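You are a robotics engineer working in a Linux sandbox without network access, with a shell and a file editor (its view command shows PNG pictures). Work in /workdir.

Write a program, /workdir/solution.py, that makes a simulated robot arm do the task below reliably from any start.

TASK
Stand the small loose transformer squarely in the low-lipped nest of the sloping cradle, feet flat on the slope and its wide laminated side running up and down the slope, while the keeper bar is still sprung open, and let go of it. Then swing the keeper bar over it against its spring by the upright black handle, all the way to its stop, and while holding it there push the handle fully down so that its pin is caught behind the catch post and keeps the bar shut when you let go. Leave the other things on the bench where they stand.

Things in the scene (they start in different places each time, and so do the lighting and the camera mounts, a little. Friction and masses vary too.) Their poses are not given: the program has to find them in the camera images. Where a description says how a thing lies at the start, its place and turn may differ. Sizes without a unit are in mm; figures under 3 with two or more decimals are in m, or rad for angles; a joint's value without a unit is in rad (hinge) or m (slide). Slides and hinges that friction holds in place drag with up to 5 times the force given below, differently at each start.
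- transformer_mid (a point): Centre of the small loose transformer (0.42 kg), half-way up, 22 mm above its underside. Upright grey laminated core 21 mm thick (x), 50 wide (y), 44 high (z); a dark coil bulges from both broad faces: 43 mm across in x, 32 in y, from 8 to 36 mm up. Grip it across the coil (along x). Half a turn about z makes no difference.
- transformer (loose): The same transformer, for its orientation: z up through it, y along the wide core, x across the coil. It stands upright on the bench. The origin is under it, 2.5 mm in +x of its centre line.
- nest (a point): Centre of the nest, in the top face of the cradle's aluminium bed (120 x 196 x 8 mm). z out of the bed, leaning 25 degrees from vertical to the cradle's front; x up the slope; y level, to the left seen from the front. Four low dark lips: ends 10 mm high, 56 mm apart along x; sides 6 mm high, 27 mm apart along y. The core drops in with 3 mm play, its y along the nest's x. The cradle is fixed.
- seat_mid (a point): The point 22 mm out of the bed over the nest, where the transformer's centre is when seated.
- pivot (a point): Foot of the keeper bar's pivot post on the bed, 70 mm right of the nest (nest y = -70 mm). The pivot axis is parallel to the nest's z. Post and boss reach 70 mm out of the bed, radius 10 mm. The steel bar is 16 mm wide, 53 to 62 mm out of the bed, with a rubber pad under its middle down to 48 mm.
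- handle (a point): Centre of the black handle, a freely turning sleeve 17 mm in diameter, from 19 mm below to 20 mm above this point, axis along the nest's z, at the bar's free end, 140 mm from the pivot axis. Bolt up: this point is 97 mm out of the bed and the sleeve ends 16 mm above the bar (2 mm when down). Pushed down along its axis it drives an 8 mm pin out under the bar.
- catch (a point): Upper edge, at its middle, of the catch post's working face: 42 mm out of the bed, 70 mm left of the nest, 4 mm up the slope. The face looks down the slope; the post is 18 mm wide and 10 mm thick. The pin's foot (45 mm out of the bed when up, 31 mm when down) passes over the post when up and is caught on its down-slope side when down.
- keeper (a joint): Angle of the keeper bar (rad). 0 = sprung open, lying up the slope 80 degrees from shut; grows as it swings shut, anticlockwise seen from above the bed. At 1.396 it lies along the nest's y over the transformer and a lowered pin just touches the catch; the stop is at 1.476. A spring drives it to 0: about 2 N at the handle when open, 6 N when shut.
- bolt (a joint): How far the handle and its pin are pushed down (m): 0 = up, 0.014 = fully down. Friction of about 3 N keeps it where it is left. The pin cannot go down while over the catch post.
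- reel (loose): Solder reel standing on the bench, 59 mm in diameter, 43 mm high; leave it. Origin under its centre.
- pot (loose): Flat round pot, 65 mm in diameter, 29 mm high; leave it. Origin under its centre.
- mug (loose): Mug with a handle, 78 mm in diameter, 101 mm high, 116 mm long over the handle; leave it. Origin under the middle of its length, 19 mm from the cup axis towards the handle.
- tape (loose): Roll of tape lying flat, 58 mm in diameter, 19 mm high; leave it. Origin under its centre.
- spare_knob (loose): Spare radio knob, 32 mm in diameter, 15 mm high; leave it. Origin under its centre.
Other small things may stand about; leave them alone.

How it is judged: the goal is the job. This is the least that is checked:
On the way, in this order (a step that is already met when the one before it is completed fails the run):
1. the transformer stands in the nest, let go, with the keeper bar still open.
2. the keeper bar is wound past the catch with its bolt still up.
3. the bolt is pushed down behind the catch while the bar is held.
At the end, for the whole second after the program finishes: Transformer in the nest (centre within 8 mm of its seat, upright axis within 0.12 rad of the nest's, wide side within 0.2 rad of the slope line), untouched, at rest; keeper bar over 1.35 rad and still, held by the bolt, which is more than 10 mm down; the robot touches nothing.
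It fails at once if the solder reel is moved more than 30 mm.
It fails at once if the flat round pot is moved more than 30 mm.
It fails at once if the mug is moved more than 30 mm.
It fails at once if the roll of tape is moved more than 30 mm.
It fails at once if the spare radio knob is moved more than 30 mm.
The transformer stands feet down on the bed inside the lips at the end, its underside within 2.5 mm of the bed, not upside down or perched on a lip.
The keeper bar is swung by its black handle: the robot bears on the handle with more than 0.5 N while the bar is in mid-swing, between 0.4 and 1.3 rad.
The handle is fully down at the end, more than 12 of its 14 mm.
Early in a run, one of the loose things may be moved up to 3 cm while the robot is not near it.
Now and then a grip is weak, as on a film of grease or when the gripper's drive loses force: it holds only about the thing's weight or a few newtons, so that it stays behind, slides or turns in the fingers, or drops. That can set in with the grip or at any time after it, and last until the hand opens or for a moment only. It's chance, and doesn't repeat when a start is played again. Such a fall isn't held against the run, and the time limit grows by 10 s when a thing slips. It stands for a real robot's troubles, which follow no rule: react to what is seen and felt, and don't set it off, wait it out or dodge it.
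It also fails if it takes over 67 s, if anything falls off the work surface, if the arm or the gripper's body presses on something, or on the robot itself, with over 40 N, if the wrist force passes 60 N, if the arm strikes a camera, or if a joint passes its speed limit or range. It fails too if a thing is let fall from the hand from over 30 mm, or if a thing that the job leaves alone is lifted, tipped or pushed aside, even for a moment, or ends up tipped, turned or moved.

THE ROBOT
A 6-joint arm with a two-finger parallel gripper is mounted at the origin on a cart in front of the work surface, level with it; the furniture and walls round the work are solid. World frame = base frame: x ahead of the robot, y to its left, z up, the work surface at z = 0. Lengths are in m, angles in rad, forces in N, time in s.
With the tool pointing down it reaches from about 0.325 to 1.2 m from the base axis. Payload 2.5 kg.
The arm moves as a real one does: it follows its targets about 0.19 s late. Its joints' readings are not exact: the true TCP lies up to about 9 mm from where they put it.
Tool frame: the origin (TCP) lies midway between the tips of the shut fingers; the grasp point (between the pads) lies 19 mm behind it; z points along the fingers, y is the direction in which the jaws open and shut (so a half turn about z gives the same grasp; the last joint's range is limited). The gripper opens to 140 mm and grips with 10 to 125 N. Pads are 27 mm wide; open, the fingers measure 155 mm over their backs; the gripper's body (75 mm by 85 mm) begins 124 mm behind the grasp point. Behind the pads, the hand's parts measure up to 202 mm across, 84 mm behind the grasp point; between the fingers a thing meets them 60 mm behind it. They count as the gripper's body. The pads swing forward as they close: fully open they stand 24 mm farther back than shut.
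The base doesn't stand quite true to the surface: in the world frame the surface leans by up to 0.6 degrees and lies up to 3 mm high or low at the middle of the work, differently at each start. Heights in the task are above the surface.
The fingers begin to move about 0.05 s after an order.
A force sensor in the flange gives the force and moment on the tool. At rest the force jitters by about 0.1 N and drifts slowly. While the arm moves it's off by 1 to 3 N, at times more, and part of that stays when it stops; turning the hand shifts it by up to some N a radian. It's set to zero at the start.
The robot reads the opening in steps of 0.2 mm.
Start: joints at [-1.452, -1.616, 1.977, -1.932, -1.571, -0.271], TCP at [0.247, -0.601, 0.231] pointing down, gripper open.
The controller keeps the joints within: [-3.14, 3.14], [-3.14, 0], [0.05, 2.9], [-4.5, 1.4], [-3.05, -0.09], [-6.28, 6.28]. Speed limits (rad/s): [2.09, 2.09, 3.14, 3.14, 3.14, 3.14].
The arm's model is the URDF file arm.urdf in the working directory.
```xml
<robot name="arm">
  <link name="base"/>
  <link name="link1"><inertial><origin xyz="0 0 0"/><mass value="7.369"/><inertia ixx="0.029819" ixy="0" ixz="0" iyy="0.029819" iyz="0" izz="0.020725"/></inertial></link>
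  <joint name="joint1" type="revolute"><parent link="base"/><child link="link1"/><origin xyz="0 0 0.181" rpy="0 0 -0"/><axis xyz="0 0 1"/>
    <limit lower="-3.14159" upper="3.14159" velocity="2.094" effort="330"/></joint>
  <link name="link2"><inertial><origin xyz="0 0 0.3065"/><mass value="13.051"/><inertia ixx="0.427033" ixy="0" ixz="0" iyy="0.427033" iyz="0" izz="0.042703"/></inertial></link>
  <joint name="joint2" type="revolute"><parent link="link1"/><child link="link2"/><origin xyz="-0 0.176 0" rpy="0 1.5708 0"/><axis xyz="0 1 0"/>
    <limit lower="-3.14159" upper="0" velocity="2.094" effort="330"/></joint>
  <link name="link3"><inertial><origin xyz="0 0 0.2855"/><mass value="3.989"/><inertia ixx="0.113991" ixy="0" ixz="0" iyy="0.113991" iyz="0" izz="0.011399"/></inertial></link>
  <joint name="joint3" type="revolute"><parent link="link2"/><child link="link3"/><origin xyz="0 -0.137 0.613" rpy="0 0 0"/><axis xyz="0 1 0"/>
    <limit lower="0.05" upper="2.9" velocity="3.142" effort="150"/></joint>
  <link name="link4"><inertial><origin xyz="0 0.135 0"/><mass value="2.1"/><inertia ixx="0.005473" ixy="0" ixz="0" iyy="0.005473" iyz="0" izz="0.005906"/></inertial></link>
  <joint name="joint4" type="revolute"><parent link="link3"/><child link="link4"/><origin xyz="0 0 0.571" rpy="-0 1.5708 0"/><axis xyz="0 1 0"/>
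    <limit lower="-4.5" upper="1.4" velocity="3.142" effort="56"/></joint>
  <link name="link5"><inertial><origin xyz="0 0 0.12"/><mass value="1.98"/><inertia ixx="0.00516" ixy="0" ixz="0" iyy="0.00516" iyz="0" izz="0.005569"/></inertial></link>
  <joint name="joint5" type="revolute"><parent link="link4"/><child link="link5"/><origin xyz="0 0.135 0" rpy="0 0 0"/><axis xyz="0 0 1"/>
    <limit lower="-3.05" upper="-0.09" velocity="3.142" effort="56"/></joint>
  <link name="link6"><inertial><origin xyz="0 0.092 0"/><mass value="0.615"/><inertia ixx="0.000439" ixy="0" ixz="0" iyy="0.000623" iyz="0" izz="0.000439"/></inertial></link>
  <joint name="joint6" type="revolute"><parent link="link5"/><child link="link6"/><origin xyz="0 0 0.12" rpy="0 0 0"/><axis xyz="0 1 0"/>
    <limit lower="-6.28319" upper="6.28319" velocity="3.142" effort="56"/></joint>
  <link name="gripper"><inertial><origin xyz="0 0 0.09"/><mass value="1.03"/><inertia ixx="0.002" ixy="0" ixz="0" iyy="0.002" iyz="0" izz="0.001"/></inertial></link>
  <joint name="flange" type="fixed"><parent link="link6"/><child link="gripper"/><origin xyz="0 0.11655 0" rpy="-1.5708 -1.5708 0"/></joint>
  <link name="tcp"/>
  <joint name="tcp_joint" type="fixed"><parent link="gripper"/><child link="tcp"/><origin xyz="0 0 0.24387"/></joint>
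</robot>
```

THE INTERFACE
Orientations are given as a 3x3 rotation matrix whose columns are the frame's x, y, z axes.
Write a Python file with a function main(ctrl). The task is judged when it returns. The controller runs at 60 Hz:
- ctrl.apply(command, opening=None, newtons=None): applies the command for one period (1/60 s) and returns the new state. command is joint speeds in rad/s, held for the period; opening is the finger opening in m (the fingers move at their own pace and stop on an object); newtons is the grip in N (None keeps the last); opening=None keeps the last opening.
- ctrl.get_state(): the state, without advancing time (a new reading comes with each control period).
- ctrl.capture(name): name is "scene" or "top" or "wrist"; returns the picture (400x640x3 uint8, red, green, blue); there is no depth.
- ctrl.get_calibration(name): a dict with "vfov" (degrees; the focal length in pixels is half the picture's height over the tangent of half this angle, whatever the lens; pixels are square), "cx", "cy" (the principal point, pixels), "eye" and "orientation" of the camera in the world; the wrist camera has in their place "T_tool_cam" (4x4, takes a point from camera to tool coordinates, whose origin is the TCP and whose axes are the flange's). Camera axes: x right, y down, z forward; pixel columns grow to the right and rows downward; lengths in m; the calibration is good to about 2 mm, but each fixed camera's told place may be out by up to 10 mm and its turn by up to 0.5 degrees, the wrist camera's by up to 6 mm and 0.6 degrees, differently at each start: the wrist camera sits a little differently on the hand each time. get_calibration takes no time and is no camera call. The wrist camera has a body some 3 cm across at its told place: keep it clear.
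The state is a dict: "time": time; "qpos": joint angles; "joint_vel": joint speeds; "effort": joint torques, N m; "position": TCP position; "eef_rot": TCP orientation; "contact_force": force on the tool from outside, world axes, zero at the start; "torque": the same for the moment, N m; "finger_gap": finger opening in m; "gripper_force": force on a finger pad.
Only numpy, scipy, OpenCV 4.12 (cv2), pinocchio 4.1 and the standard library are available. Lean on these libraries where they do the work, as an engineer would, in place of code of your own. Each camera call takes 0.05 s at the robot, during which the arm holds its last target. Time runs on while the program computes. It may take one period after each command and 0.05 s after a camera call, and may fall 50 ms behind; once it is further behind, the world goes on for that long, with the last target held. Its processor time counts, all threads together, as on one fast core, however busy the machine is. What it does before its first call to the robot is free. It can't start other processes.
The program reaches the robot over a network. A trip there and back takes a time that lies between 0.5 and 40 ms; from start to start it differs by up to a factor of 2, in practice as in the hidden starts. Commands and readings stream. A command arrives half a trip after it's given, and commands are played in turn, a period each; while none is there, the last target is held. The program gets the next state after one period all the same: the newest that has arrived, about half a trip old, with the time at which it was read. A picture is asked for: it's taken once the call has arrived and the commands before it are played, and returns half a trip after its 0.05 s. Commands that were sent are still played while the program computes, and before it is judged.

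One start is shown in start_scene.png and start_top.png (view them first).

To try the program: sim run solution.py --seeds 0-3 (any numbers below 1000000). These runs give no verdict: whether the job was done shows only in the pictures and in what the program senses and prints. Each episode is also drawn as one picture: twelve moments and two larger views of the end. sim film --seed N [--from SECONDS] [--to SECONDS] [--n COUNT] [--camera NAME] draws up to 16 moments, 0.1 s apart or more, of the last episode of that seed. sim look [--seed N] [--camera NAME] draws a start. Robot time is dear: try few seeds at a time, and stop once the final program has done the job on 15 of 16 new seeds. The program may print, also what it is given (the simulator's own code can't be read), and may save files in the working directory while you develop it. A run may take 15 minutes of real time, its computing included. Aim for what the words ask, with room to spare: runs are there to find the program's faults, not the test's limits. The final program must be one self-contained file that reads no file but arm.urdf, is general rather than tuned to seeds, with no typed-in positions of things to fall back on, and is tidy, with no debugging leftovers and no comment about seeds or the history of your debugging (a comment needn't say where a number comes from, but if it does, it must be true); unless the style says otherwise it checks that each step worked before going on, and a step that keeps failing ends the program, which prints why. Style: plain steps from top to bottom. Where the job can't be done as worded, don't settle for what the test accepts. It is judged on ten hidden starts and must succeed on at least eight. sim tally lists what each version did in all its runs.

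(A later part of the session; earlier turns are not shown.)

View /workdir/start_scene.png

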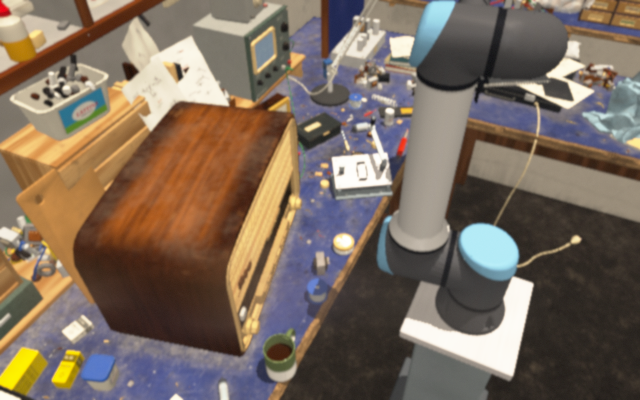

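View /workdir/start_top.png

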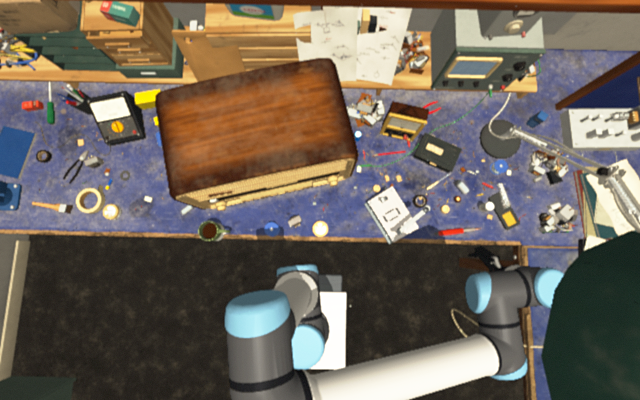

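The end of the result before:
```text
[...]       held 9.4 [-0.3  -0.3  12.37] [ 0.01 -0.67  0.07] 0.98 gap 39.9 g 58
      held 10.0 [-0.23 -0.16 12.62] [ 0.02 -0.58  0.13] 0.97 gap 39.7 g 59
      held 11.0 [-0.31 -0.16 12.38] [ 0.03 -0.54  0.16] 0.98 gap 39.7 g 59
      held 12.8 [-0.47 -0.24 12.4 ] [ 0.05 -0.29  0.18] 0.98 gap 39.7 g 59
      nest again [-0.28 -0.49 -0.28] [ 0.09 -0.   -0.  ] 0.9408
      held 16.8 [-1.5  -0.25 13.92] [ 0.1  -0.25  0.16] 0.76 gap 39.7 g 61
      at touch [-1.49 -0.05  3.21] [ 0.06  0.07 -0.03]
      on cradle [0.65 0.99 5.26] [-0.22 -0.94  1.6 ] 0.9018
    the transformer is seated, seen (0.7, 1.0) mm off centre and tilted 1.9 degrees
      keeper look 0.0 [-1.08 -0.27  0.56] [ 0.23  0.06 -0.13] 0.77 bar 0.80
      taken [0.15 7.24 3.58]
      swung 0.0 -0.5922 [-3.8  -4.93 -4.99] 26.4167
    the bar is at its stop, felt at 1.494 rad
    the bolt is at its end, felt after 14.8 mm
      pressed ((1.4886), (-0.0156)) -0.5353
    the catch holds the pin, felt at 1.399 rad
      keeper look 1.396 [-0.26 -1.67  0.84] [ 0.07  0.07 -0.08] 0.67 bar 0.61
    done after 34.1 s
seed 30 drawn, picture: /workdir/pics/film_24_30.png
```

```bash
cd /workdir && cat dev/base.py dev/task.py | grep -v '#DBG' > solution.py && wc -l solution.py && sed -n 1,460p solution.py
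```

```bash
cd /workdir && sed -n 460,860p solution.py
```

```bash
cd /workdir && sed -n 860,1230p solution.py
```

```text
1219 solution.py
"""Stand the transformer in the cradle's nest, then shut and bolt the keeper bar.

Poses are 4x4 matrices, lengths are in m unless a name or comment says mm.
The top camera gives rough places. The wrist camera, its mount corrected from the
fingertips, gives fine ones by fitting box models to the edges in its pictures.
"""
import copy
import itertools
from collections import namedtuple

import cv2
import numpy as np
import pinocchio as pin
from numpy.linalg import inv, norm
from scipy.interpolate import CubicSpline

cv2.setNumThreads(1)

MM = 1e-3
DT = 1 / 60
UP = np.array([0.0, 0.0, 1.0])


class Failure(Exception):
    """A step that cannot be made to work; the message says why."""


# ---------------------------------------------------------------- geometry

def pose(rotation, position):
    T = np.eye(4)
    T[:3, :3], T[:3, 3] = rotation, position
    return T


def shift(x, y, z):
    return pose(np.eye(3), (x, y, z))


def turn(x, y, z):
    return pose(pin.exp3(np.array([x, y, z], float)), (0, 0, 0))


def apply(T, points):
    return points @ T[:3, :3].T + T[:3, 3]


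def rotvec(T):
    return pin.log3(T[:3, :3].copy())


def angle_between(a, b):
    return np.arccos(np.clip(a @ b, -1, 1))


def degrees(*bounds):
    return np.radians(np.arange(*bounds))


def line(start, goal, count=16):
    """Evenly spaced poses from one pose to another."""
    spin, way = rotvec(inv(start) @ goal), goal[:3, 3] - start[:3, 3]
    return [shift(*way * share) @ start @ turn(*spin * share) for share in np.linspace(0, 1, count)]


FACING = turn(np.pi, 0, 0)      # the tool pointing down a frame's z, camera on its +x side
HALF_TURN = turn(0, 0, np.pi)
SIGNS = np.array(list(itertools.product((-1.0, 1.0), repeat=3)))


class Box:
    """A part of a model, its x, y, z extents in mm.

    `edge` tells how its outline looks: +1 brighter than what lies around it,
    -1 darker, 0 either, None not used in fits. With `creases`, the edges between
    two visible faces count as outline too.
    """

    def __init__(self, x, y, z, colour=(0, 0, 0), edge=None, frame=np.eye(4), creases=False):
        low, high = np.sort(np.array([x, y, z], float)).T * MM
        self.frame = frame @ shift(*(low + high) / 2)
        self.half = (high - low) / 2
        self.colour = np.array(colour, float)
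        self.edge, self.creases = edge, creases

    def corners(self, T):
        return apply(T @ self.frame, SIGNS * self.half)

    def distance(self, points):
        return norm(np.maximum(abs(apply(inv(self.frame), points)) - self.half, 0), axis=-1)

    def rim(self, eye):
        """Runs of points along the edges that form the outline seen from `eye`."""
        eye = apply(inv(self.frame), eye)
        for along in range(3):
            i, j = (along + 1) % 3, (along + 2) % 3
            count = int(min(2 * self.half[along] / (1.5 * MM) - 1, 14 + self.half[along] * 400))
            for si, sj in itertools.product((-1, 1), repeat=2):
                faces_seen = int(si * eye[i] > self.half[i]) + int(sj * eye[j] > self.half[j])
                if count > 1 and 1 <= faces_seen <= 1 + self.creases:
                    run = np.empty((count, 3))
                    run[:, along] = np.linspace(-1, 1, count) * (self.half[along] - 1.5 * MM)
                    run[:, i], run[:, j] = si * self.half[i], sj * self.half[j]
                    yield apply(self.frame, run)


class Post(Box):
    """A round upright part. Only the rim of its top is used in fits."""

    def __init__(self, x, radius, z, colour, edge, frame):
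        super().__init__((x - radius, x + radius), (-radius, radius), z, colour, edge, frame)

    def rim(self, eye):
        a = np.linspace(0, 2 * np.pi, 24, endpoint=False)
        yield apply(self.frame, np.c_[np.cos(a), np.sin(a), np.ones(24)] * self.half)


# ---------------------------------------------------------------- the things

BENCH_COLOUR = (105, 108, 160)
SLOPE = np.radians(25)
NEST_HEIGHT = 0.065             # above the bench, as a first guess for the top camera
ARM = 0.140                     # pivot to handle
HANDLE_HEIGHT = 0.097
CAUGHT, STOP = 1.396, 1.476     # keeper angles
BOLT_TRAVEL = 0.014


def bar_frame(angle):
    """The keeper bar in the nest's frame: origin at the pivot's foot, x towards the handle."""
    return shift(0, -0.070, 0) @ turn(0, 0, np.pi / 2 - CAUGHT + angle)


def keeper_model(angle):
    """The bar, its pivot and its handle, which is taken to be down if the bar is shut."""
    bar, drop = bar_frame(angle), BOLT_TRAVEL / MM * (angle >= CAUGHT)
    return [Box((0, 140), (-7.4, 7.4), (61.5, 62), (205, 205, 205), 0, bar),
            Post(0, 8.6, (0, 69), (110, 110, 110), -1, bar),
            Post(140, 11, (53, 63), (205, 205, 205), None, bar),
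            Post(140, 8, (78 - drop, 118.5 - drop), (70, 70, 70), 0, bar),
            Post(140, 3.1, (118.5 - drop, 119 - drop), (180, 180, 180), 1, bar)]


# The cradle in the nest's frame. The bed's edges are rounded, so its outline lies below its face.
LIPS = [box for s in (-1, 1) for box in (Box((28.2 * s, 33.5 * s), (-15, 15), (0, 10), (90, 90, 90), -1),
                                         Box((-19.5, 19.5), (13.5 * s, 18.3 * s), (0, 6), (90, 90, 90), -1))]
BED = [Box((-63, 58), (-95, 95), (-62, -54), (150, 158, 152), frame=turn(0, SLOPE, 0)),
       Box((-55.6, 63.1), (-97.2, 97.2), (-2.4, -1.9), (235, 232, 228), 1),
       Box((4, 14), (61, 79), (0, 42), (140, 140, 140)),
       *LIPS]
CRADLE = BED + keeper_model(0)

# The transformer about its centre, with x along the wide core and y across the coil,
# so that its axes match the nest's when it is seated. Sizes as they look in pictures.
TRANSFORMER = [Box((-26.4, 26.4), (-11.9, 11.9), (-22, 22), (195, 180, 168), 0, creases=True),
               *[Box((-14.6, 14.6), (11.9 * s, 20 * s), (-10.7, 10.7), (85, 75, 65), 0) for s in (-1, 1)]]
TERMINALS = np.array([[x, 23, 12] for x in (-10.5, -3.5, 3.5, 10.5)]) * MM     # brass, on one side, near the top
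SEAT = shift(0, 0, 0.022)

# The ways it can rest (on its feet, an end, a coil face, or leaning on an edge of the coil),
# each with the degrees it must be turned about the vertical to look the same again.
RESTS = [(np.eye(4), 180), (turn(0, np.pi / 2, 0), 180), (turn(np.pi / 2, 0, 0), 180),
         (turn(0.63, 0, 0), 360), (turn(0.68, 0, 0) @ turn(0, np.pi / 2, 0), 360)]


def underside(T):
    """Height of the transformer's lowest corner."""
    return min(box.corners(T)[:, 2].min() for box in TRANSFORMER)


def resting(T):
    """T raised or lowered until the transformer rests on z = 0."""
    return shift(0, 0, -underside(T)) @ T


def tip_setback(gap):
    """How far the fingertips stand behind the TCP, in mm: 0 shut, 24 fully open."""
    return 100 - np.sqrt(100 ** 2 - (gap / MM / 2 - 5) ** 2)


def fingertip_model(gap):
    half, tip = gap / MM / 2, -tip_setback(gap)
    return [Box((-13.5, 13.5), (half * s, (half + 7) * s), (tip - 12, tip), edge=-1) for s in (-1, 1)]


def hand_model(gap):
    """Generous boxes round the fingers and their links, for what they hide."""
    half = gap / MM / 2
    return [box for s in (-1, 1) for box in (
        Box((-15, 15), ((half - 1.2) * s, (half + 14) * s), (-75, 3 - tip_setback(gap))),
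        Box((-22, 22), ((half - 4) * s, (half + 65) * s), (-150, -60)))]


def hand_balls(gap):
    """Balls (x, y, z, radius) round the camera, the gripper's body, the wrist and the fingers."""
    half = gap / MM / 2
    fingers = [ball for s in (-1, 1) for ball in ((0, s * half, -12, 14), (0, s * (half + 24), -85, 24), (0, s * 48, -150, 24))]
    return np.array([(75, 0, -224, 25), (0, 0, -200, 50), (0, 0, -340, 60), *fingers]) * MM


# ---------------------------------------------------------------- vision

GAMMA = 2.2
LINEAR = np.arange(256, dtype=np.float32) ** GAMMA


def features(image):
    """Local contrast in whiteness and in blueness, which change little with the light."""
    rgb = np.log(image.astype(np.float32) + 30)
    both = np.dstack([rgb.min(2), 1.3 * np.clip(rgb[..., 0] - rgb[..., 2], -0.3, 0.08)])
    return both - cv2.blur(both, (19, 19))


class View:
    """A picture, the camera's pose, and boxes in the tool's frame that cover part of it."""

    PAD = 200

    def __init__(self, image, calibration, camera, tool=np.eye(4), cover=()):
        self.image, self.camera, self.tool, self.cover = image, camera, tool, list(cover)
        self.eye = camera[:3, 3]
        self.focal = image.shape[0] / 2 / np.tan(np.radians(calibration["vfov"] / 2))
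        self.centre = np.array([calibration["cx"], calibration["cy"]])
        self.from_world = inv(camera)
        self.light = cv2.GaussianBlur(cv2.LUT(image, LINEAR), (0, 0), 0.7)
        self.padded = None

    def project(self, points):
        local = apply(self.from_world, points)
        return self.centre + self.focal * local[..., :2] / local[..., 2:]

    def on_plane(self, pixel, point, normal):
        ray = self.camera[:3, :3] @ np.append((pixel - self.centre) / self.focal, 1)
        return self.eye + ray * ((point - self.eye) @ normal) / (ray @ normal)

    def sketch(self, model, T, margin=4, fine=3):
        """Paint the model on a bench-coloured ground; also gives the top left pixel."""
        corners = np.array([box.corners(T) for box in model])
        pixels = self.project(corners)
        low = np.floor(pixels.min((0, 1))).astype(int) - margin
        size = np.ceil(pixels.max((0, 1))).astype(int) + margin - low
        canvas = np.empty((size[1] * fine, size[0] * fine, 3), np.uint8)
        cv2.rectangle(canvas, (0, 0), tuple(size * fine), BENCH_COLOUR, -1)
        for i in np.argsort(-norm(corners - self.eye, axis=2).max(1)):
            frame = T @ model[i].frame
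            eye = apply(inv(frame), self.eye)
            for axis in np.flatnonzero(abs(eye) > model[i].half):
                side = np.sign(eye[axis])
                face = (pixels[i][SIGNS[:, axis] == side][[0, 1, 3, 2]] - low + 0.5) * fine - 0.5
                colour = model[i].colour * (0.7 + 0.3 * side * frame[2, axis])
                cv2.fillConvexPoly(canvas, np.round(face * 16).astype(np.int32), tuple(colour), shift=4)
        canvas = cv2.resize(canvas, tuple(size), interpolation=cv2.INTER_AREA)
        return cv2.GaussianBlur(canvas, (0, 0), 0.8), low

    def search(self, model, guesses, reach, normal=UP, peaks=1):
        """Slide each guessed pose by up to `reach` in the plane across `normal`.

        Gives (likeness, pose) pairs, the best first.
        """
        if self.padded is None:
            seen = features(self.image)
            for box in self.cover:
                hull = cv2.convexHull(self.project(box.corners(self.tool)).astype(np.int32))
                cv2.fillConvexPoly(seen, hull, (0, 0))
            self.padded = np.pad(seen, ((self.PAD,) * 2, (self.PAD,) * 2, (0, 0)))
        found = []
        for T in guesses:
            drawing, low = self.sketch(model, T)
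            low = low + self.PAD
            span = np.ceil(np.multiply(reach, self.focal / norm(T[:3, 3] - self.eye))).astype(int)
            a, b = np.maximum(low - span, 0), low + drawing.shape[1::-1] + span
            scores = cv2.matchTemplate(self.padded[a[1]:b[1], a[0]:b[0]], features(drawing), cv2.TM_CCOEFF_NORMED)
            for _ in range(peaks):
                _, score, _, at = cv2.minMaxLoc(scores)
                cv2.circle(scores, at, 8, -1, -1)
                place = self.on_plane(self.project(T[:3, 3]) + a + at - low, T[:3, 3], normal)
                found.append((score, pose(T[:3, :3], place)))
        return sorted(found, key=lambda pair: -pair[0])

    def with_cover(self, boxes, T):
        """Note further things, at pose T, that hide what is behind them."""
        for box in map(copy.copy, boxes):
            box.frame = inv(self.tool) @ T @ box.frame
            self.cover.append(box)
        return self

    def hidden(self, points, boxes, T):
        result = np.zeros(len(points), bool)
        for box in boxes:
            to_box = inv(T @ box.frame)
            eye = apply(to_box, self.eye)
            rays = apply(to_box, points) - eye + 1e-12
            a, b = [(side * (box.half - 0.2 * MM) - eye) / rays for side in (-1, 1)]
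            result |= np.minimum(a, b).max(1) < np.minimum(np.maximum(a, b).min(1), 1)
        return result

    def outline(self, model, T):
        """The model's visible outline: points, outward directions in the picture, edge kinds."""
        parts = []
        for box in model:
            if box.edge is None:
                continue
            middle = self.project(apply(T, box.frame[:3, 3]))
            for run in box.rim(apply(inv(T), self.eye)):
                pixels = self.project(apply(T, run))
                across = np.gradient(pixels, axis=0)[:, ::-1] * (1, -1)
                length = norm(across, axis=1, keepdims=True)
                if length.mean() > 0.55:
                    across *= np.sign(((pixels - middle) * across).sum(1, keepdims=True)) / length
                    parts.append((run, across, np.full(len(run), box.edge)))
        points, across, kind = map(np.concatenate, zip(*parts))
        world = apply(T, points)
        pixels = self.project(world)
        seen = (pixels > 8).all(1) & (pixels < np.array(self.image.shape[1::-1]) - 8).all(1)
        seen &= ~self.hidden(world, model, T) & ~self.hidden(world, self.cover, self.tool)
        return points[seen], across[seen], kind[seen]

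    def edges(self, model, T, reach):
        """Pair the outline's points with picture edges up to `reach` pixels away."""
        points, across, kind = self.outline(model, T)
        if not len(points):
            return points, across, across, kind
        pixels = self.project(apply(T, points))
        steps = np.arange(-reach - 1.5, reach + 1.6, 0.5)
        where = (pixels[:, None] + steps[:, None] * across[:, None]).astype(np.float32)
        profile = cv2.remap(self.light, where, None, cv2.INTER_LINEAR)

        def contrast(values):
            change = values[:, :-4] - values[:, 4:]
            grey = change.mean(2)
            either = np.hypot(grey, 1.5 * (change[..., 0] - change[..., 2]))
            return np.where(kind[:, None] == 0, either, grey * kind[:, None])

        # Edges are judged in picture values but placed in linear light, where blur does not shift them.
        strength, slope = contrast(profile ** (1 / GAMMA))[:, 1:-1], contrast(profile)
        before, here, after, steps = slope[:, :-2], slope[:, 1:-1], slope[:, 2:], steps[3:-3]
        strength = strength * ((here >= before) & (here > after) & (strength > 6))
        best = (np.sqrt(abs(strength)) * np.exp(-(steps / reach) ** 2)).argmax(1)
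        a, b, c, strength = [m[np.arange(len(best)), best] for m in (before, here, after, strength)]
        offset = steps[best] + (strength > 0) * 0.25 * (a - c) / np.minimum(a - 2 * b + c, -1e-6)
        return points, across, pixels + offset[:, None] * across, np.minimum(strength / 25, 1)


def fit(views, model, guess, spread, reaches=(7, 5, 4, 3, 2)):
    """Move the model until its outline lies on the pictures' edges.

    `spread` is how far the guess may be out along and about its own axes.
    Gives the pose and the share of the outline that found an edge.
    """
    def placed(x):
        return guess @ shift(*x[:3]) @ turn(*x[3:])

    def misfit(x):
        T = placed(x)
        return np.concatenate([((view.project(apply(T, points)) - edge) * across).sum(1)
                               for view, (points, across, edge, _) in zip(views, pairs)])

    x, prior = np.zeros(6), 1 / np.square(spread)
    for reach in reaches:
        pairs = [view.edges(model, placed(x), reach) for view in views]
        trust = np.concatenate([pair[3] for pair in pairs])
        error = misfit(x)
        jacobian = np.array([(misfit(x + 1e-5 * e) - error) / 1e-5 for e in np.eye(6)]).T
        step = np.zeros(6)
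        for scale in reach * np.array([1, 0.5, 0.4, 0.4]):
            weighted = jacobian.T * trust / (1 + ((error + jacobian @ step) / scale) ** 2) ** 2
            step = -np.linalg.solve(weighted @ jacobian + np.diag(prior), weighted @ error + prior * x)
        x = x + step
    return placed(x), np.sum((abs(misfit(x)) < 1) & (trust > 0)) / max(len(trust), 30)


# ---------------------------------------------------------------- the robot

GRIP = 60                       # N
OPENING = 0.060
LEAD = 0.095                    # s; targets run this far ahead, to cancel the smooth part of the arm's lag


def steady(start, end, rate):
    """A value for each period, from start to end at `rate`, then held while the arm catches up."""
    return np.append(np.linspace(start, end, round(abs(end - start) / rate / DT) + 2), np.full(18, end))


def eased(start, end, rate):
    """Like `steady`, but starting and ending smoothly."""
    u = steady(0, 1, 1 / (0.3 + abs(end - start) / rate))
    return start + (end - start) * u * u * (3 - 2 * u)


class Robot:
    """Streams the tool along paths, and takes pictures."""

    def __init__(self, ctrl):
        self.model = pin.buildModelFromUrdf("arm.urdf")
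        self.data = self.model.createData()
        self.tcp = self.model.getFrameId("tcp")
        self.ctrl = ctrl
        self.state = ctrl.get_state()
        self.q = np.array(self.state["qpos"])
        self.lens = ctrl.get_calibration("wrist")
        self.mount = np.array(self.lens["T_tool_cam"])

    @property
    def tool(self):
        return pose(self.state["eef_rot"], self.state["position"])

    @property
    def target(self):
        return self.forward(self.q).homogeneous

    @property
    def gap(self):
        return self.state["finger_gap"]

    @property
    def force(self):
        return np.array(self.state["contact_force"])

    @property
    def squeezing(self):
        return self.state["gripper_force"] > GRIP / 2

    def forward(self, q):
        pin.framesForwardKinematics(self.model, self.data, q)
        return self.data.oMf[self.tcp].copy()

    def solve(self, T, q):
        goal = pin.SE3(T)
        for _ in range(25):
            error = pin.log6(self.forward(q).actInv(goal)).vector
            if abs(error).max() < 1e-6:
                if (q > self.model.lowerPositionLimit).all() and (q < self.model.upperPositionLimit).all():
                    return q
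                break
            q = q + np.linalg.solve(pin.computeFrameJacobian(self.model, self.data, q, self.tcp, pin.LOCAL), error)
        raise Failure(f"the arm cannot reach {T[:3, 3].round(3)}")

    def step(self, q):
        speed = (q - self.q) / DT
        speed /= max(1, (abs(speed) / (0.85 * self.model.velocityLimit)).max())
        self.q = self.q + speed * DT
        self.state = self.ctrl.apply(speed)

    def track(self, T):
        self.step(self.solve(T, self.q))

    def wait(self, seconds):
        """Hold the target; gives the mean force meanwhile."""
        forces = []
        for _ in range(round(seconds / DT)):
            self.step(self.q)
            forces.append(self.force)
        return np.mean(forces, axis=0)

    def settle(self):
        for _ in range(30):
            self.step(self.q)
            if abs(self.state["qpos"] - self.q).max() < 1e-3 and abs(self.state["joint_vel"]).max() < 0.008:
                break
```

```text

    def balls(self, q, gap):
        """Centres and radii of balls round the hand and the arm's three wrist joints."""
        hand = hand_balls(gap)
        centres = apply(self.forward(q).homogeneous, hand[:, :3])
        wrist = [self.data.oMi[joint].translation.copy() for joint in (4, 5, 6)]
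        return np.vstack([centres, wrist]), np.append(hand[:, 3], [0.075, 0.075, 0.06])

    def joint_path(self, poses):
        path = [self.q]
        for T in poses:
            path.append(self.solve(T, path[-1]))
        return np.array(path[1:])

    def move(self, goal, speed=0.3, stop=None):
        """Go straight to `goal` at a mean `speed`. Gives False if `stop()` cut the move short."""
        start, rest = self.target, self.force
        knots = self.joint_path(line(start, goal))
        shares = np.linspace(0, 1, len(knots))
        path = CubicSpline(shares, knots)
        distance, spin = norm(goal[:3, 3] - start[:3, 3]), norm(rotvec(inv(start) @ goal))
        fastest = (abs(path(shares, 1)) / self.model.velocityLimit).max()
        seconds = max(distance / speed, 2.6 * fastest, np.sqrt(distance / 0.17), np.sqrt(spin / 2), 0.2)
        for u in np.linspace(0, 1, round(seconds / DT) + 1)[1:]:
            share, rate = u ** 3 * (10 - 15 * u + 6 * u * u), 30 * (u * (1 - u)) ** 2 / seconds
            self.step(path(share) + LEAD * rate * path(share, 1))
            if stop and stop():
                return False
            if norm(self.force) > norm(rest) + 30:
                self.move_back()
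                raise Failure("the hand ran into something")
        return True

    def reach_in(self, goal):
        """Move slowly to `goal`. If anything is felt on the way, go back and give False."""
        self.settle()
        start, rest = self.target, self.force
        if self.move(goal, 0.06, stop=lambda: norm(self.force - rest) > 9):
            self.settle()
            return True
        self.move_back()
        self.move(start)
        return False

    def feel_down(self, way):
        """Creep along the vector `way` until something pushes back."""
        self.settle()
        start, rest = self.target, self.wait(0.1)
        for share in steady(0, 1, 0.0045 / norm(way)):
            self.track(shift(*way * share) @ start)
            if (rest - self.force) @ way / norm(way) > 5:
                self.move_back()
                break

    def move_back(self):
        """Bring the target back to where the arm is, which lags behind it."""
        for q in np.linspace(self.q, self.state["qpos"], 4)[1:]:
            self.step(q)

    def jaws(self, opening):
        self.state = self.ctrl.apply(np.zeros(6), opening=opening, newtons=GRIP)

    def open(self, opening):
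        self.jaws(opening)
        self.wait_for_jaws()

    def close(self):
        """Bring the pads in gently until they are stopped, then squeeze."""
        opening = self.gap
        while opening > max(0, self.gap - 0.014):
            opening = max(0, opening - 0.06 * DT)
            self.jaws(opening)
        self.jaws(0)
        self.wait_for_jaws()

    def wait_for_jaws(self):
        gaps = []
        while len(gaps) < 60 and (len(gaps) < 12 or np.ptp(gaps[-6:]) > 0.3 * MM):
            self.step(self.q)
            gaps.append(self.gap)

    def look(self):
        self.settle()
        image = self.ctrl.capture("wrist")
        self.step(self.q)
        return self.wrist_view(image, self.tool, self.gap)

    def wrist_view(self, image, tool, gap):
        return View(image, self.lens, tool @ self.mount, tool, hand_model(gap))

    def look_from_top(self):
        lens = self.ctrl.get_calibration("top")
        return View(self.ctrl.capture("top"), lens, pose(lens["orientation"], lens["eye"]))


# ---------------------------------------------------------------- finding things

WORK_CENTRE = (0.55, 0.0)       # the part of the bench that is searched: its middle,
WORK_REACH = (0.65, 0.22)       # and half its size across and along the top picture


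def spot_cradle(top):
    def standing(x, y, yaw):
        return shift(x, y, NEST_HEIGHT) @ turn(0, 0, yaw) @ turn(0, -SLOPE, 0)

    _, rough = top.search(CRADLE, [standing(*WORK_CENTRE, yaw) for yaw in degrees(0, 360, 8)], WORK_REACH)[0]
    yaw = np.arctan2(rough[1, 0], rough[0, 0])
    guesses = [standing(*rough[:2, 3], yaw + flip + extra) for flip in (0, np.pi) for extra in degrees(-21, 22, 3)]
    likeness, nest = top.search(CRADLE, guesses, 0.03)[0]
    if likeness < 0.35:
        raise Failure("the top camera does not show the cradle")
    return nest


def spot_transformer(top):
    """The two likeliest places of the standing transformer."""
    def standing(x, y):
        return [shift(x, y, 0) @ SEAT @ turn(0, 0, yaw) for yaw in degrees(0, 180, 15)]

    places = []
    for _, T in top.search(TRANSFORMER, standing(*WORK_CENTRE), WORK_REACH, peaks=4):
        if all(norm(T[:2, 3] - place) > 0.04 for place in places):
            places.append(T[:2, 3])
    found = [top.search(TRANSFORMER, standing(*place), 0.012)[0] for place in places[:5]]
    return [T[:3, 3] for _, T in sorted(found, key=lambda pair: -pair[0])[:2]]


def spot_border(top, facing, height):
    """A long straight border between wood and blue bench, the bench lying towards the bearing `facing`.

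    Gives a frame on the border whose x points out over the bench.
    """
    depth, length = np.meshgrid(np.arange(-0.12, 0.24, 0.002), np.arange(-0.25, 0.25, 0.005))
    grid = np.dstack([-depth, length, np.full_like(depth, height)])
    rgb = np.log(top.image.astype(np.float32) + 30)
    warmth = np.clip(rgb[..., 0] - rgb[..., 2], -0.1, 0.3)
    found = []
    for yaw in degrees(facing - 30, facing + 31, 1):
        frame = shift(*WORK_CENTRE, 0) @ turn(0, 0, yaw)
        pixels = top.project(apply(frame, grid)).astype(np.float32)
        profile = cv2.remap(warmth, pixels, None, cv2.INTER_LINEAR).mean(0)
        rise = np.convolve(profile, [0.2] * 5 + [0] + [-0.2] * 5, "valid")
        found.append((rise.max(), frame @ shift(-depth[0, rise.argmax() + 5], 0, 0)))
    rise, border = max(found, key=lambda pair: pair[0])
    if rise < 0.08:
        raise Failure("the top camera does not show the bench between its edge and the radio")
    return border


def spot_free_bench(top, transformer, edge):
    """A function giving how far points are from the nearest thing on the bench, the transformer aside."""
    red, green, blue = cv2.split(np.log(cv2.blur(top.image, (3, 3)).astype(np.float32) + 5))
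    bluish = red - blue < -0.08
    taken = ~bluish | (green - red > np.median((green - red)[bluish]) + 0.09)     # the reel is a greener blue
    taken = cv2.circle(taken.astype(np.uint8), top.project(transformer).round().astype(int), 8, 0, -1)
    beyond_edge = apply(edge, np.array([(0.008, -1, 0), (0.008, 1, 0), (-0.2, 1, 0), (-0.2, -1, 0)]))
    cv2.fillConvexPoly(taken, top.project(beyond_edge).astype(np.int32), 0)
    for operation, size in ((cv2.MORPH_CLOSE, 5), (cv2.MORPH_OPEN, 11)):
        taken = cv2.morphologyEx(taken, operation, cv2.getStructuringElement(cv2.MORPH_ELLIPSE, (size, size)))
    distance = cv2.distanceTransform(1 - taken, cv2.DIST_L2, 5) * norm(top.eye - transformer) / top.focal

    def free(points):
        pixels = top.project(np.atleast_2d(points) * (1, 1, 0) + 0.03 * UP).astype(np.float32)
        return cv2.remap(distance, pixels[None], None, cv2.INTER_LINEAR)[0]

    return free


def survey_cradle(robot, nest):
    """Refine the nest's pose, correcting the wrist camera's mount on the way."""
    robot.jaws(OPENING)
    robot.move(nest @ shift(0.03, 0, 0.19) @ FACING)
    far = robot.look()
    _, nest = far.search(CRADLE, [nest @ turn(0, 0, a) for a in degrees(-4, 5, 4)], 0.04, nest[:3, 2])[0]
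    nest, share = fit([far], CRADLE, nest, [0.02] * 3 + [0.002, 0.002, 0.1], (10, 8, 6, 4, 3))
    if share < 0.5:
        raise Failure("the wrist camera does not show the cradle")

    robot.move(nest @ shift(0.015, 0, 0.085) @ FACING)
    near = robot.look()
    error, share = fit([View(near.image, robot.lens, robot.mount)], fingertip_model(robot.gap), np.eye(4),
                       [0.006] * 3 + [1e-4, 1e-4, 0.003], (16, 12, 8, 4, 2, 2))
    if share < 0.35 or norm(error[:3, 3]) > 0.014:
        raise Failure("the fingertips are not where the wrist camera should see them")
    robot.mount = inv(error) @ robot.mount
    nest = near.tool @ inv(error) @ inv(near.tool) @ nest
    views = [robot.wrist_view(view.image, view.tool, robot.gap) for view in (far, near)]
    nest, share = fit(views, CRADLE, nest, [0.01] * 3 + [0.004, 0.004, 0.05])
    if share < 0.5:
        raise Failure("the cradle's outline does not fit the wrist pictures")
    return nest


class Site:
    """What stands fixed round the work: the nest, the radio's front (the wall), the bench's edge and its clutter."""

    def __init__(self, nest, wall, edge, free):
        self.nest, self.wall, self.edge, self.free = nest, wall, edge, free
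        self.normal = nest[:3, 2]

    def level(self, place):
        """A level frame at `place` whose x runs along the wall, towards the cradle's uphill side."""
        side = np.sign(self.wall[:3, 1] @ self.nest[:3, 0])
        return pose((self.wall @ turn(0, 0, side * np.pi / 2))[:3, :3], place)

    def from_wall(self, points):
        return apply(inv(self.wall), points)[..., 0]

    def off_wall(self, place, distance):
        """`place` moved straight out from the wall, if it is nearer than `distance`."""
        return place + self.wall[:3, 0] * max(0, distance - self.from_wall(place))

    def wall_room(self, tool, gap):
        balls = hand_balls(gap)
        return (self.from_wall(apply(tool, balls[:, :3])) - balls[:, 3]).min()

    def finger_room(self, tool, gap):
        backs = np.array([[x, side * (gap / 2 + 0.007), 0] for x in (-0.013, 0.013) for side in (-1, 1)])
        return self.free(apply(tool, backs)).min()

    def clear_spot(self, place):
        """The nearest spot of bench with room for the transformer and the hand."""
        steps = np.arange(-0.2, 0.2, 0.004)
        spots = place + np.array([(x, y, 0) for x in steps for y in steps])
        lacking = np.maximum([0.055 - self.free(spots), 0.094 - self.from_wall(spots),
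                              0.045 - apply(inv(self.edge), spots)[:, 0]], 0)
        return spots[np.argmin(norm(spots - place, axis=1) + (8, 24, 24) @ lacking)]

    def on_cradle(self, place):
        x, y, z = apply(inv(self.nest), place)
        return abs(x) < 0.07 and abs(y) < 0.1 and z > 0.01

    def is_seated(self, T):
        off = inv(self.nest @ SEAT) @ T
        return (abs(off[:3, 3]) < (0.006, 0.004, 0.008)).all() and off[2, 2] > np.cos(0.15) and abs(off[1, 0]) < 0.15


STANDING = [0.01] * 3 + [0.003, 0.003, 0.2]     # how far a guess of the transformer's pose may be out
TUMBLED = [0.006] * 3 + [0.1] * 3


def best_fit(view, found, spread):
    return max([fit([view], TRANSFORMER, T, spread) for _, T in found], key=lambda pair: pair[1])


def right_way_up(view, T):
    """Core and coil look the same after any half turn: pick the one that has the terminals right."""
    yellow = cv2.dilate(view.image[..., 0].astype(np.float32) - view.image[..., 2], np.ones((3, 3)))

    def brass(T):
        points = apply(T, TERMINALS)
        seen = cv2.remap(yellow, view.project(points).astype(np.float32)[None], None, cv2.INTER_LINEAR)[0]
        hidden = view.hidden(points, TRANSFORMER, T) | view.hidden(points, view.cover, view.tool)
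        return (38 if hidden.all() else seen[~hidden].min()) + 4 * T[2, 2]

    return max([T @ turn(*np.pi * axis) for axis in np.eye(4, 3)], key=brass)


def look_closely(robot, site, T, tumbled, least=0.6):
    """The pose of the transformer, which is on the bench roughly at T, or None."""
    robot.move(site.level(site.off_wall(T[:3, 3], 0.095)) @ shift(0, 0, 0.06) @ FACING)
    view = robot.look()
    spread = TUMBLED if tumbled or T[2, 2] < 0.999 else STANDING
    T, share = best_fit(view, [(0, T)] + view.search(TRANSFORMER, [T], 0.04), spread)
    if share < least:
        return None
    return right_way_up(view, T) if tumbled else T


def look_on_bench(robot, site, place, tumbled):
    """The transformer's pose if it is on the bench near `place`, else None."""
    place = place * (1, 1, 0)
    robot.move(site.level(site.off_wall(place, 0.11)) @ shift(-0.01, 0, 0.22 if tumbled else 0.16) @ FACING)
    view = robot.look()
    guesses = [resting(site.level(place) @ turn(0, 0, yaw) @ rest)
               for rest, full_turn in (RESTS if tumbled else RESTS[:1]) for yaw in degrees(0, full_turn, 12)]
    found = view.search(TRANSFORMER, guesses, 0.13 if tumbled else 0.06)
    T, share = best_fit(view, found[:8], TUMBLED) if tumbled else best_fit(view, found[:3], STANDING)
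    return look_closely(robot, site, T, tumbled) if share > 0.55 else None


def look_on_cradle(robot, site, tumbled):
    """The transformer's pose if it is on the cradle's bed, else None."""
    robot.move(site.nest @ shift(0, 0, 0.08) @ FACING, 0.2)
    view = robot.look().with_cover(LIPS, site.nest)
    T, share = fit([view], TRANSFORMER, site.nest @ SEAT, TUMBLED)
    if share < 0.7:
        tilts = [turn(roll, pitch, 0) for roll in (-0.6, -0.3, 0, 0.3, 0.6) for pitch in (-0.5, -0.2, 0, 0.2, 0.5)]
        if tumbled:
            tilts += [turn(0, 0, yaw) @ rest for rest, _ in RESTS[:3] for yaw in degrees(0, 180, 15)]
        guesses = [site.nest @ shift(0, 0, 0.003) @ resting(tilt) for tilt in tilts]
        T, share = best_fit(view, [(0, T)] + view.search(TRANSFORMER, guesses, 0.05, site.normal)[:8], TUMBLED)
    if share < 0.55 or not site.on_cradle(T[:3, 3]):
        return None
    return right_way_up(view, T) if tumbled else T


def find_transformer(robot, site, places, tumbled):
    """Look near each place in turn. Unless it may have `tumbled`, it is known to be on its feet."""
    for place in places:
        T = None
        if site.on_cradle(place):
            T = look_on_cradle(robot, site, tumbled)
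            place = apply(site.nest, np.array([-0.14, 0, 0]))
        if T is None:
            T = look_on_bench(robot, site, place, tumbled)
        if T is not None:
            return T
    raise Failure("the transformer is not to be seen")


def find_again(robot, site, T):
    """Find the transformer after a failed grip. Most likely it is still at T."""
    found = None if site.on_cradle(T[:3, 3]) else look_closely(robot, site, T, tumbled=True, least=0.8)
    return found if found is not None else find_transformer(robot, site, [T[:3, 3]] * 2, tumbled=True)


# ---------------------------------------------------------------- planning grips

ABOVE = 0.065                   # the open hand comes and goes this far above a grip
CARRY = 0.075                   # the transformer's underside clears the reel and the pot at this height
HOVER = shift(0, 0, 0.035) @ SEAT
MUG_HEIGHT = 0.101              # the tallest loose thing
MAX_LEAN = np.radians(52)
WIDTHS = (0.050, 0.043, 0.044)  # across the core's ends, the coil, and top to bottom

Grip = namedtuple("Grip", "tool held opening")      # `held` is the transformer's pose in the tool's frame


def grips(T, up, axes, leans):
    """Grips across those of the transformer's `axes` that lie about square to `up`."""
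    for axis in axes:
        slant = T[:3, axis] @ up
        if abs(slant) > 0.4:
            continue
        across = T[:3, axis] - slant * up
        across /= norm(across)
        squared = pose(pin.exp3(np.cross(T[:3, axis], across)) @ T[:3, :3], T[:3, 3])    # as the pads will turn it
        for side, lean in itertools.product((across, -across), leans):
            depth = min(0.013, (0.015 - 0.0135 * abs(np.sin(lean))) / np.cos(lean))     # the tips stay off the bench
            tool = pose(np.c_[np.cross(up, side), side, -up], T[:3, 3]) @ turn(0, lean, 0) @ shift(0, 0, depth)
            yield Grip(tool, inv(tool) @ squared, WIDTHS[axis] + OPENING - WIDTHS[1])


def lean_of(tool):
    return angle_between(-tool[:3, 2], UP)


def is_open_route(robot, site, stops, opening):
    """Whether the arm can pass through the stops without meeting anything or folding up tightly."""
    stops = [robot.target, *stops]
    poses = [T for a, b in zip(stops, stops[1:]) for T in line(a, b, 8)]
    if min(site.wall_room(T, opening) for T in poses) < 0:
        return False
    try:
        path = robot.joint_path(poses)
    except Failure:
        return False
    centres, radii = map(np.concatenate, zip(*[robot.balls(q, opening) for q in path]))
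    from_cradle = np.min([box.distance(apply(inv(site.nest), centres)) for box in CRADLE], axis=0)
    over_clutter = (radii > 0.0245) & (centres[:, 2] - radii < MUG_HEIGHT) & (site.free(centres) < 0.03)
    room = np.minimum(from_cradle, site.from_wall(centres)) - radii
    return path[:, 2].max() < 2.78 and room.min() > 0 and not over_clutter.any()


def grip_for_nest(robot, site, T):
    """The grip across the coil that can take the transformer straight to the nest, or None."""
    on_cradle = site.on_cradle(T[:3, 3])
    up = site.normal if on_cradle else UP
    if angle_between(T[:3, 2], up) > 0.6:
        return None
    for grip in sorted(grips(T, up, [1], [0]), key=lambda grip: -grip.tool[:3, 0] @ robot.target[:3, 0]):
        if grip.held[0, 0] < 0:
            grip = grip._replace(held=grip.held @ HALF_TURN)    # so that the camera ends up on the uphill side
        stops = [shift(*up * height) @ grip.tool for height in (ABOVE, 0, CARRY)] + [site.nest @ HOVER @ inv(grip.held)]
        if (on_cradle or site.finger_room(grip.tool, grip.opening) > 0) and is_open_route(robot, site, stops, grip.opening):
            return grip
    return None


def lift_for(site, T, goal):
    """How far to lift between two resting poses: hardly at all for a short way over free bench."""
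    short = norm((goal - T)[:2, 3]) < 0.09 and norm(rotvec(inv(T) @ goal)) < 0.2
    return 0.015 if short and site.free((T + goal)[:3, 3] / 2)[0] > 0.042 else CARRY


def grip_for_bench(robot, site, T, spot):
    """A grip, and a pose at `spot` to set the transformer down in: upright, or else a step nearer to that."""
    level, quarters = site.level(spot), degrees(0, 360, 90)
    as_it_is = pose(T[:3, :3], spot)
    upright = [level @ turn(0, 0, yaw) for yaw in quarters] + ([as_it_is] if T[2, 2] > 0.995 else [])
    lying = [level @ turn(0, -np.pi / 2, 0) @ turn(0, 0, roll) for roll in quarters]    # top away from the cradle
    turned = [pose(turn(0, 0, yaw)[:3, :3] @ T[:3, :3], spot) for yaw in (-1.2, 1.2)]
    choices = list(grips(T, UP, range(3), np.radians([0, 10, -10, 20, -20, 30, -30, 39, -39, 45, -45, 51, -51])))
    for goals in (upright, lying, turned):
        options = []
        for grip, goal in itertools.product(choices, [shift(0, 0, spot[2]) @ resting(goal) for goal in goals]):
            end = goal @ inv(grip.held)
            if lean_of(end) < MAX_LEAN and abs(end[2, 1]) < 0.15:
                spin = norm(rotvec(inv(robot.target) @ grip.tool)) + norm(rotvec(inv(grip.tool) @ end))
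                tight = sum(max(0, 0.008 - room(tool, grip.opening))
```

```text
                tight = sum(max(0, 0.008 - room(tool, grip.opening))
                            for tool in (grip.tool, end) for room in (site.wall_room, site.finger_room))
                options.append((max(lean_of(grip.tool), lean_of(end)) + 0.2 * spin + 100 * tight, grip, goal, end))
        for _, grip, goal, end in sorted(options, key=lambda option: option[0]):
            above, lifted = shift(0, 0, ABOVE), shift(0, 0, lift_for(site, T, goal))
            stops = [above @ grip.tool, grip.tool, lifted @ grip.tool, lifted @ end, end]
            if is_open_route(robot, site, stops, grip.opening):
                return grip, goal
    raise Failure("the transformer lies where the hand cannot take it")


# ---------------------------------------------------------------- handling the transformer

def in_hand(robot, expected):
    """Look at the transformer in the hand. Gives its pose in the tool's frame, or None if it is gone."""
    view = robot.look()
    if robot.gap < 0.012:
        return None
    pinned = abs(expected[1, :3]) > 0.7     # it can only slide along the pads and turn between them
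    spread = np.r_[np.where(pinned, 0.001, 0.008), np.where(pinned, 0.15, 0.005)]
    T, share = fit([view], TRANSFORMER, view.tool @ expected, spread)
    if share < 0.72:
        slid = [view.tool @ shift(0, 0, depth) @ pose(turn(0, pitch, 0)[:3, :3] @ expected[:3, :3], expected[:3, 3])
                for depth in (0, 0.012, 0.024) for pitch in degrees(-80, 81, 10)]
        T, share = best_fit(view, [(0, T)] + view.search(TRANSFORMER, slid, 0.02, view.tool[:3, 2])[:8], spread)
    return inv(view.tool) @ T if share > 0.45 else None


def has_slipped(before, now):
    change = inv(before) @ now
    return norm(change[:3, 3]) > 0.005 or norm(rotvec(change)) > 0.12


def let_go(robot, opening, up=UP):
    robot.settle()
    robot.open(opening)
    robot.move(shift(*up * ABOVE) @ robot.target, 0.15)


def put_down(robot, held, floor):
    """Lower the transformer until it is felt to stand on what is below, at height `floor`."""
    height = underside(robot.target @ held) - floor
    if height > 0.005:
        robot.move(shift(0, 0, 0.005 - height) @ robot.target, 0.06)
    robot.feel_down(-(np.clip(height, 0, 0.005) + 0.004) * UP)


def pick_up(robot, grip, lift, up=UP):
    """Take and lift the transformer. Gives its pose in the hand, or None with the hand open and clear."""
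    robot.jaws(grip.opening)
    robot.move(shift(*up * ABOVE) @ grip.tool)
    if not robot.reach_in(grip.tool):
        print("the fingers met something on the way down")
        return None
    robot.close()
    first = held = in_hand(robot, grip.held)

    def holds():
        return held is not None and robot.squeezing and not has_slipped(first, held)

    for height in sorted({0.015, lift}):
        if holds():
            robot.move(shift(*up * height) @ grip.tool, 0.1)
            held = in_hand(robot, held)
    if holds():
        return held
    print("the grip did not hold")
    if held is not None:
        put_down(robot, held, underside(grip.tool @ first))
    let_go(robot, grip.opening, up)
    return None


def carry(robot, held, goal):
    """Take the transformer to the pose `goal`. Gives its pose in the hand there, or None if it fell."""
    first = held
    for _ in range(3):
        gap = robot.gap
        arrived = robot.move(goal @ inv(held), stop=lambda: abs(robot.gap - gap) > 0.006)
        held = in_hand(robot, held)
        if arrived or held is None or norm(rotvec(inv(first) @ held)) > 0.3:
            break
    return held


def move_on_bench(robot, site, T, floor):
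    """Stand the transformer on a clear spot, or bring it a step nearer to that. Gives its new pose."""
    grip, goal = grip_for_bench(robot, site, T, site.clear_spot(np.append(T[:2, 3], floor)))
    print("moving the transformer on the bench first")
    lift = lift_for(site, T, goal)
    held = pick_up(robot, grip, lift)
    if held is None:
        return find_again(robot, site, T)
    held = carry(robot, held, shift(0, 0, lift) @ goal)
    place = robot.tool[:3, 3]
    if held is not None:
        put_down(robot, held, floor)
    as_planned = held is not None and not has_slipped(goal, robot.tool @ held)
    let_go(robot, grip.opening)
    found = look_closely(robot, site, goal, tumbled=False) if as_planned else None
    return found if found is not None else find_transformer(robot, site, [place, goal[:3, 3]], tumbled=True)


def lower_into_nest(robot, site, held):
    """From above the nest, bring the transformer down between the lips.

    Gives whether that worked, and its pose in the hand or None.
    """
    for _ in range(3):
        if held is None or angle_between(-held[:3, 2], UP) > 0.5:
            break
        if norm((inv(site.nest) @ robot.tool @ held)[:2, 3]) > 0.03:
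            break
        view = robot.look().with_cover([Box((-30, 30), (-24, 24), (-25, 25))], robot.tool @ held)
        nest, share = fit([view], CRADLE, site.nest, [0.002] * 3 + [0.001, 0.001, 0.005], (4, 3, 2))
        if share > 0.5:
            site.nest = nest
        robot.move(site.nest @ shift(0, 0, 0.014) @ SEAT @ inv(held), 0.1)
        robot.feel_down(-0.017 * site.normal)
        held = in_hand(robot, held)
        if held is None:
            break
        if site.is_seated(robot.tool @ held) and (inv(site.nest @ SEAT) @ robot.tool @ held)[2, 3] < 0.0048:
            return True, held
        print("the transformer did not go down between the lips")
        robot.move(shift(*0.025 * site.normal) @ robot.target, 0.1)
        held = in_hand(robot, held)
    return False, held


def move_to_nest(robot, site, T, grip, floor):
    """Take the transformer to the nest and let go of it. Gives the pose it is then seen in."""
    if site.on_cradle(T[:3, 3]):
        held = pick_up(robot, grip, 0.03, site.normal)
    else:
        held = pick_up(robot, grip, CARRY)
    if held is None:
        return find_again(robot, site, T)

    seated, held = lower_into_nest(robot, site, carry(robot, held, site.nest @ HOVER))
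    if seated:
        robot.open(grip.opening)
        return find_transformer(robot, site, [(site.nest @ SEAT)[:3, 3]], tumbled=False)

    if held is None:
        print("the transformer fell")
    else:
        print("taking the transformer back to the bench for a new grip")
        spot = site.clear_spot(np.append(apply(site.nest, np.array([-0.18, 0, 0]))[:2], floor))
        robot.move(shift(0, 0, 0.03) @ robot.target)
        robot.move(site.level(spot) @ shift(0, 0, CARRY + 0.035) @ FACING)
        put_down(robot, held, floor)
    place = robot.tool[:3, 3]
    let_go(robot, grip.opening)
    places = [place, (place + T[:3, 3]) / 2, (site.nest @ SEAT)[:3, 3]]
    return find_transformer(robot, site, places, tumbled=True)


def seat_transformer(robot, site, T):
    """Seat the transformer, first moving it on the bench if it is cramped there or has fallen over."""
    floor = underside(T)
    for _ in range(7):
        grip = grip_for_nest(robot, site, T)
        T = move_to_nest(robot, site, T, grip, floor) if grip else move_on_bench(robot, site, T, floor)
        if site.is_seated(T):
            x, y, _ = (inv(site.nest) @ T)[:3, 3] / MM
            tilt = np.degrees(angle_between(T[:3, 2], site.normal))
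            print(f"the transformer is seated, seen ({x:.1f}, {y:.1f}) mm off centre and tilted {tilt:.1f} degrees")
            return
    raise Failure("the transformer could not be seated")


# ---------------------------------------------------------------- shutting the keeper

class Handle:
    """The hand at the keeper's handle, its jaws square to the bar.

    Its target is a keeper angle plus offsets outwards along the bar and up the handle.
    Forces on the hand are (outwards, towards shut, upwards).
    """

    HEIGHT = HANDLE_HEIGHT - 0.005
    OPENING = 0.034
    YIELD = 0.15 * MM * DT      # per newton and period

    def __init__(self, robot, nest, angle):
        self.robot, self.nest = robot, nest
        self.angle, self.out, self.up = angle, 0.0, 0.0
        self.zero = np.zeros(3)

    def tool(self, above=0.0):
        place = shift(ARM + self.out, 0, self.HEIGHT + self.up + above)
        return self.nest @ bar_frame(self.angle) @ place @ HALF_TURN @ FACING

    def reached(self):
        """The keeper angle and the offset up the handle that the lagging arm has got to."""
        x, y, z = apply(inv(self.nest @ bar_frame(0)), self.robot.tool[:3, 3])
        return np.arctan2(y, x), z - self.HEIGHT

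    def felt(self, force):
        return (force - self.zero) @ (self.nest @ bar_frame(self.reached()[0]))[:3, :3]

    def is_lost(self):
        return self.robot.gap < 0.009

    def is_held(self):
        return not self.is_lost() and self.robot.gap < 0.021 and self.robot.squeezing

    def follow(self):
        """One period towards the target, giving way to strain along the bar."""
        strain = self.felt(self.robot.force)[0]
        self.out += self.YIELD * (strain - np.clip(strain, -6, 6))
        self.robot.track(self.tool())

    def swing(self, angles, pull, stop):
        """Go through the angles with `pull` newtons upwards on the handle.

        Gives True if `stop`, told the force towards shut, ended it early.
        """
        level = self.up
        for self.angle in angles:
            _, onwards, upwards = self.felt(self.robot.force)
            if stop(onwards):
                self.robot.move_back()
                self.angle = self.reached()[0]
                return True
            self.up = np.clip(self.up + self.YIELD * (upwards + pull), level - 0.004, level + 0.004)
            self.follow()
        return False

    def is_seen(self):
        """Whether the wrist camera, from above this place, sees the bar and its handle there."""
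        self.robot.move(self.tool(0.055), 0.2)
        view = self.robot.look().with_cover([Box((-31, 31), (-26, 26), (0, 46))], self.nest)
        keeper = keeper_model(self.angle)
        nest, _ = fit([view], BED + keeper, self.nest, [0.003] * 3 + [0.002, 0.002, 0.005])
        return fit([view], keeper[:4], nest, [0.001] * 6, (3, 2))[1] > 0.43

    def take(self):
        self.robot.jaws(self.OPENING)
        if not self.robot.reach_in(self.tool()):
            return False
        self.zero = self.robot.wait(0.1)
        self.robot.close()
        return not self.is_lost()

    def grip_again(self):
        """Open a little, the bar leaning on one finger, and take a new hold."""
        print("the grip on the handle is weak: gripping again")
        self.robot.open(max(self.OPENING, self.robot.gap + 0.008))
        self.angle, self.up = min(self.angle, STOP), min(0.0, self.up + 0.017)
        self.robot.move(self.tool())
        self.robot.settle()
        self.robot.close()

    def wind(self):
        """Swing the bar to its stop, bolt up. Gives the spring's force there, or None if it did not get there."""
        for _ in range(3):
            if self.is_lost():
                break
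            if not self.is_held():
                self.grip_again()
            blocked = self.swing(eased(self.angle, STOP - 0.04, 0.6), 4, lambda f: f < -25 or not self.is_held())
            if not blocked:
                spring = self.felt(self.robot.wait(0.1))[1]
                stopped = self.swing(steady(self.angle, STOP + 0.07, 0.06), 4,
                                     lambda f: f < spring - 6 or not self.is_held())
                if stopped and self.is_held():
                    print(f"the bar is at its stop, felt at {self.angle:.3f} rad")
                    return spring
            if self.is_held():
                break
        print("the bar did not get to its stop")
        return None

    def press(self, spring):
        """Push the handle down while leaning on the bar's stop. Gives True once the bolt's end is felt."""
        angle, level, nearly = self.angle, self.up, 0.002 - BOLT_TRAVEL
        for self.up in np.append(np.arange(level, nearly, -0.010 * DT), steady(nearly, -0.021, 0.004)):
            _, onwards, upwards = self.felt(self.robot.force)
            if upwards > 26:
                self.robot.move_back()
                self.up = self.reached()[1]
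                print(f"the bolt is at its end, felt after {(level - self.up) / MM:.1f} mm")
                return True
            leaning = 3 * self.YIELD * (onwards - spring + 6) / ARM
            self.angle = np.clip(self.angle + leaning, angle - 0.02, angle + 0.03)
            self.follow()
        return False

    def bolt(self):
        """Wind the bar and push the bolt home, with a new grip if the fingers slide down the handle."""
        for attempt in range(3):
            if attempt:
                self.grip_again()
            spring = self.wind()
            if spring is None:
                return False
            if self.press(spring):
                return True
        return False

    def ease_back(self):
        """Let the spring take the bar back until the catch holds it, or else until it is open."""
        if self.is_lost():
            return
        if self.angle > CAUGHT:
            self.swing(eased(self.angle, CAUGHT + 0.04, 0.2), -3, lambda f: False)
            spring = self.felt(self.robot.wait(0.1))[1]
            if self.swing(steady(self.angle, CAUGHT - 0.06, 0.06), -3, lambda f: f > spring + 4.5):
                print(f"the catch holds the pin, felt at {self.angle:.3f} rad")
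                return
        self.swing(eased(self.angle, 0, 0.6), 0, lambda f: f > 15 or self.robot.gap > 0.03)


def shut_keeper(robot, nest):
    robot.move(nest @ shift(0, 0, 0.135) @ FACING)
    handle = Handle(robot, nest, 0.0)
    if not handle.is_seen():
        raise Failure("the open keeper bar is not to be seen")
    for _ in range(3):
        bolted = False
        if handle.take():
            bolted = handle.bolt()
            handle.ease_back()
        robot.settle()
        robot.open(OPENING)
        robot.move(handle.tool(0.055 - handle.up), 0.2)

        ends = (CAUGHT, 0.0) if handle.angle > CAUGHT / 2 else (0.0, CAUGHT)
        handle = next((h for h in (Handle(robot, nest, angle) for angle in ends) if h.is_seen()), None)
        if handle is None:
            raise Failure("the keeper bar is seen neither shut nor open")
        if bolted and handle.angle == CAUGHT:
            return
        print("the bolt is not home: trying again")
    raise Failure("the keeper bar could not be bolted")


# ---------------------------------------------------------------- the job

def main(ctrl):
    robot = Robot(ctrl)
    try:
        top = robot.look_from_top()
        rough_nest, places = spot_cradle(top), spot_transformer(top)
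        wall = spot_border(top, 180, 0.07)      # the radio's keys jut out furthest, 70 mm up
        edge = spot_border(top, 0, 0)
        free = spot_free_bench(top, places[0], edge)

        nest = survey_cradle(robot, rough_nest)
        error = (nest - rough_nest)[:3, 3] * (1, 1, 0)      # of the top camera
        site = Site(nest, shift(*error) @ wall, shift(*error) @ edge, lambda points: free(points - error))

        transformer = find_transformer(robot, site, [places[i] + error for i in (0, 0, 1)], tumbled=False)
        seat_transformer(robot, site, transformer)
        shut_keeper(robot, site.nest)
        print(f"done after {robot.state['time']:.1f} s")
    except Failure as why:
        print(f"stopped after {robot.state['time']:.1f} s: {why}")
```

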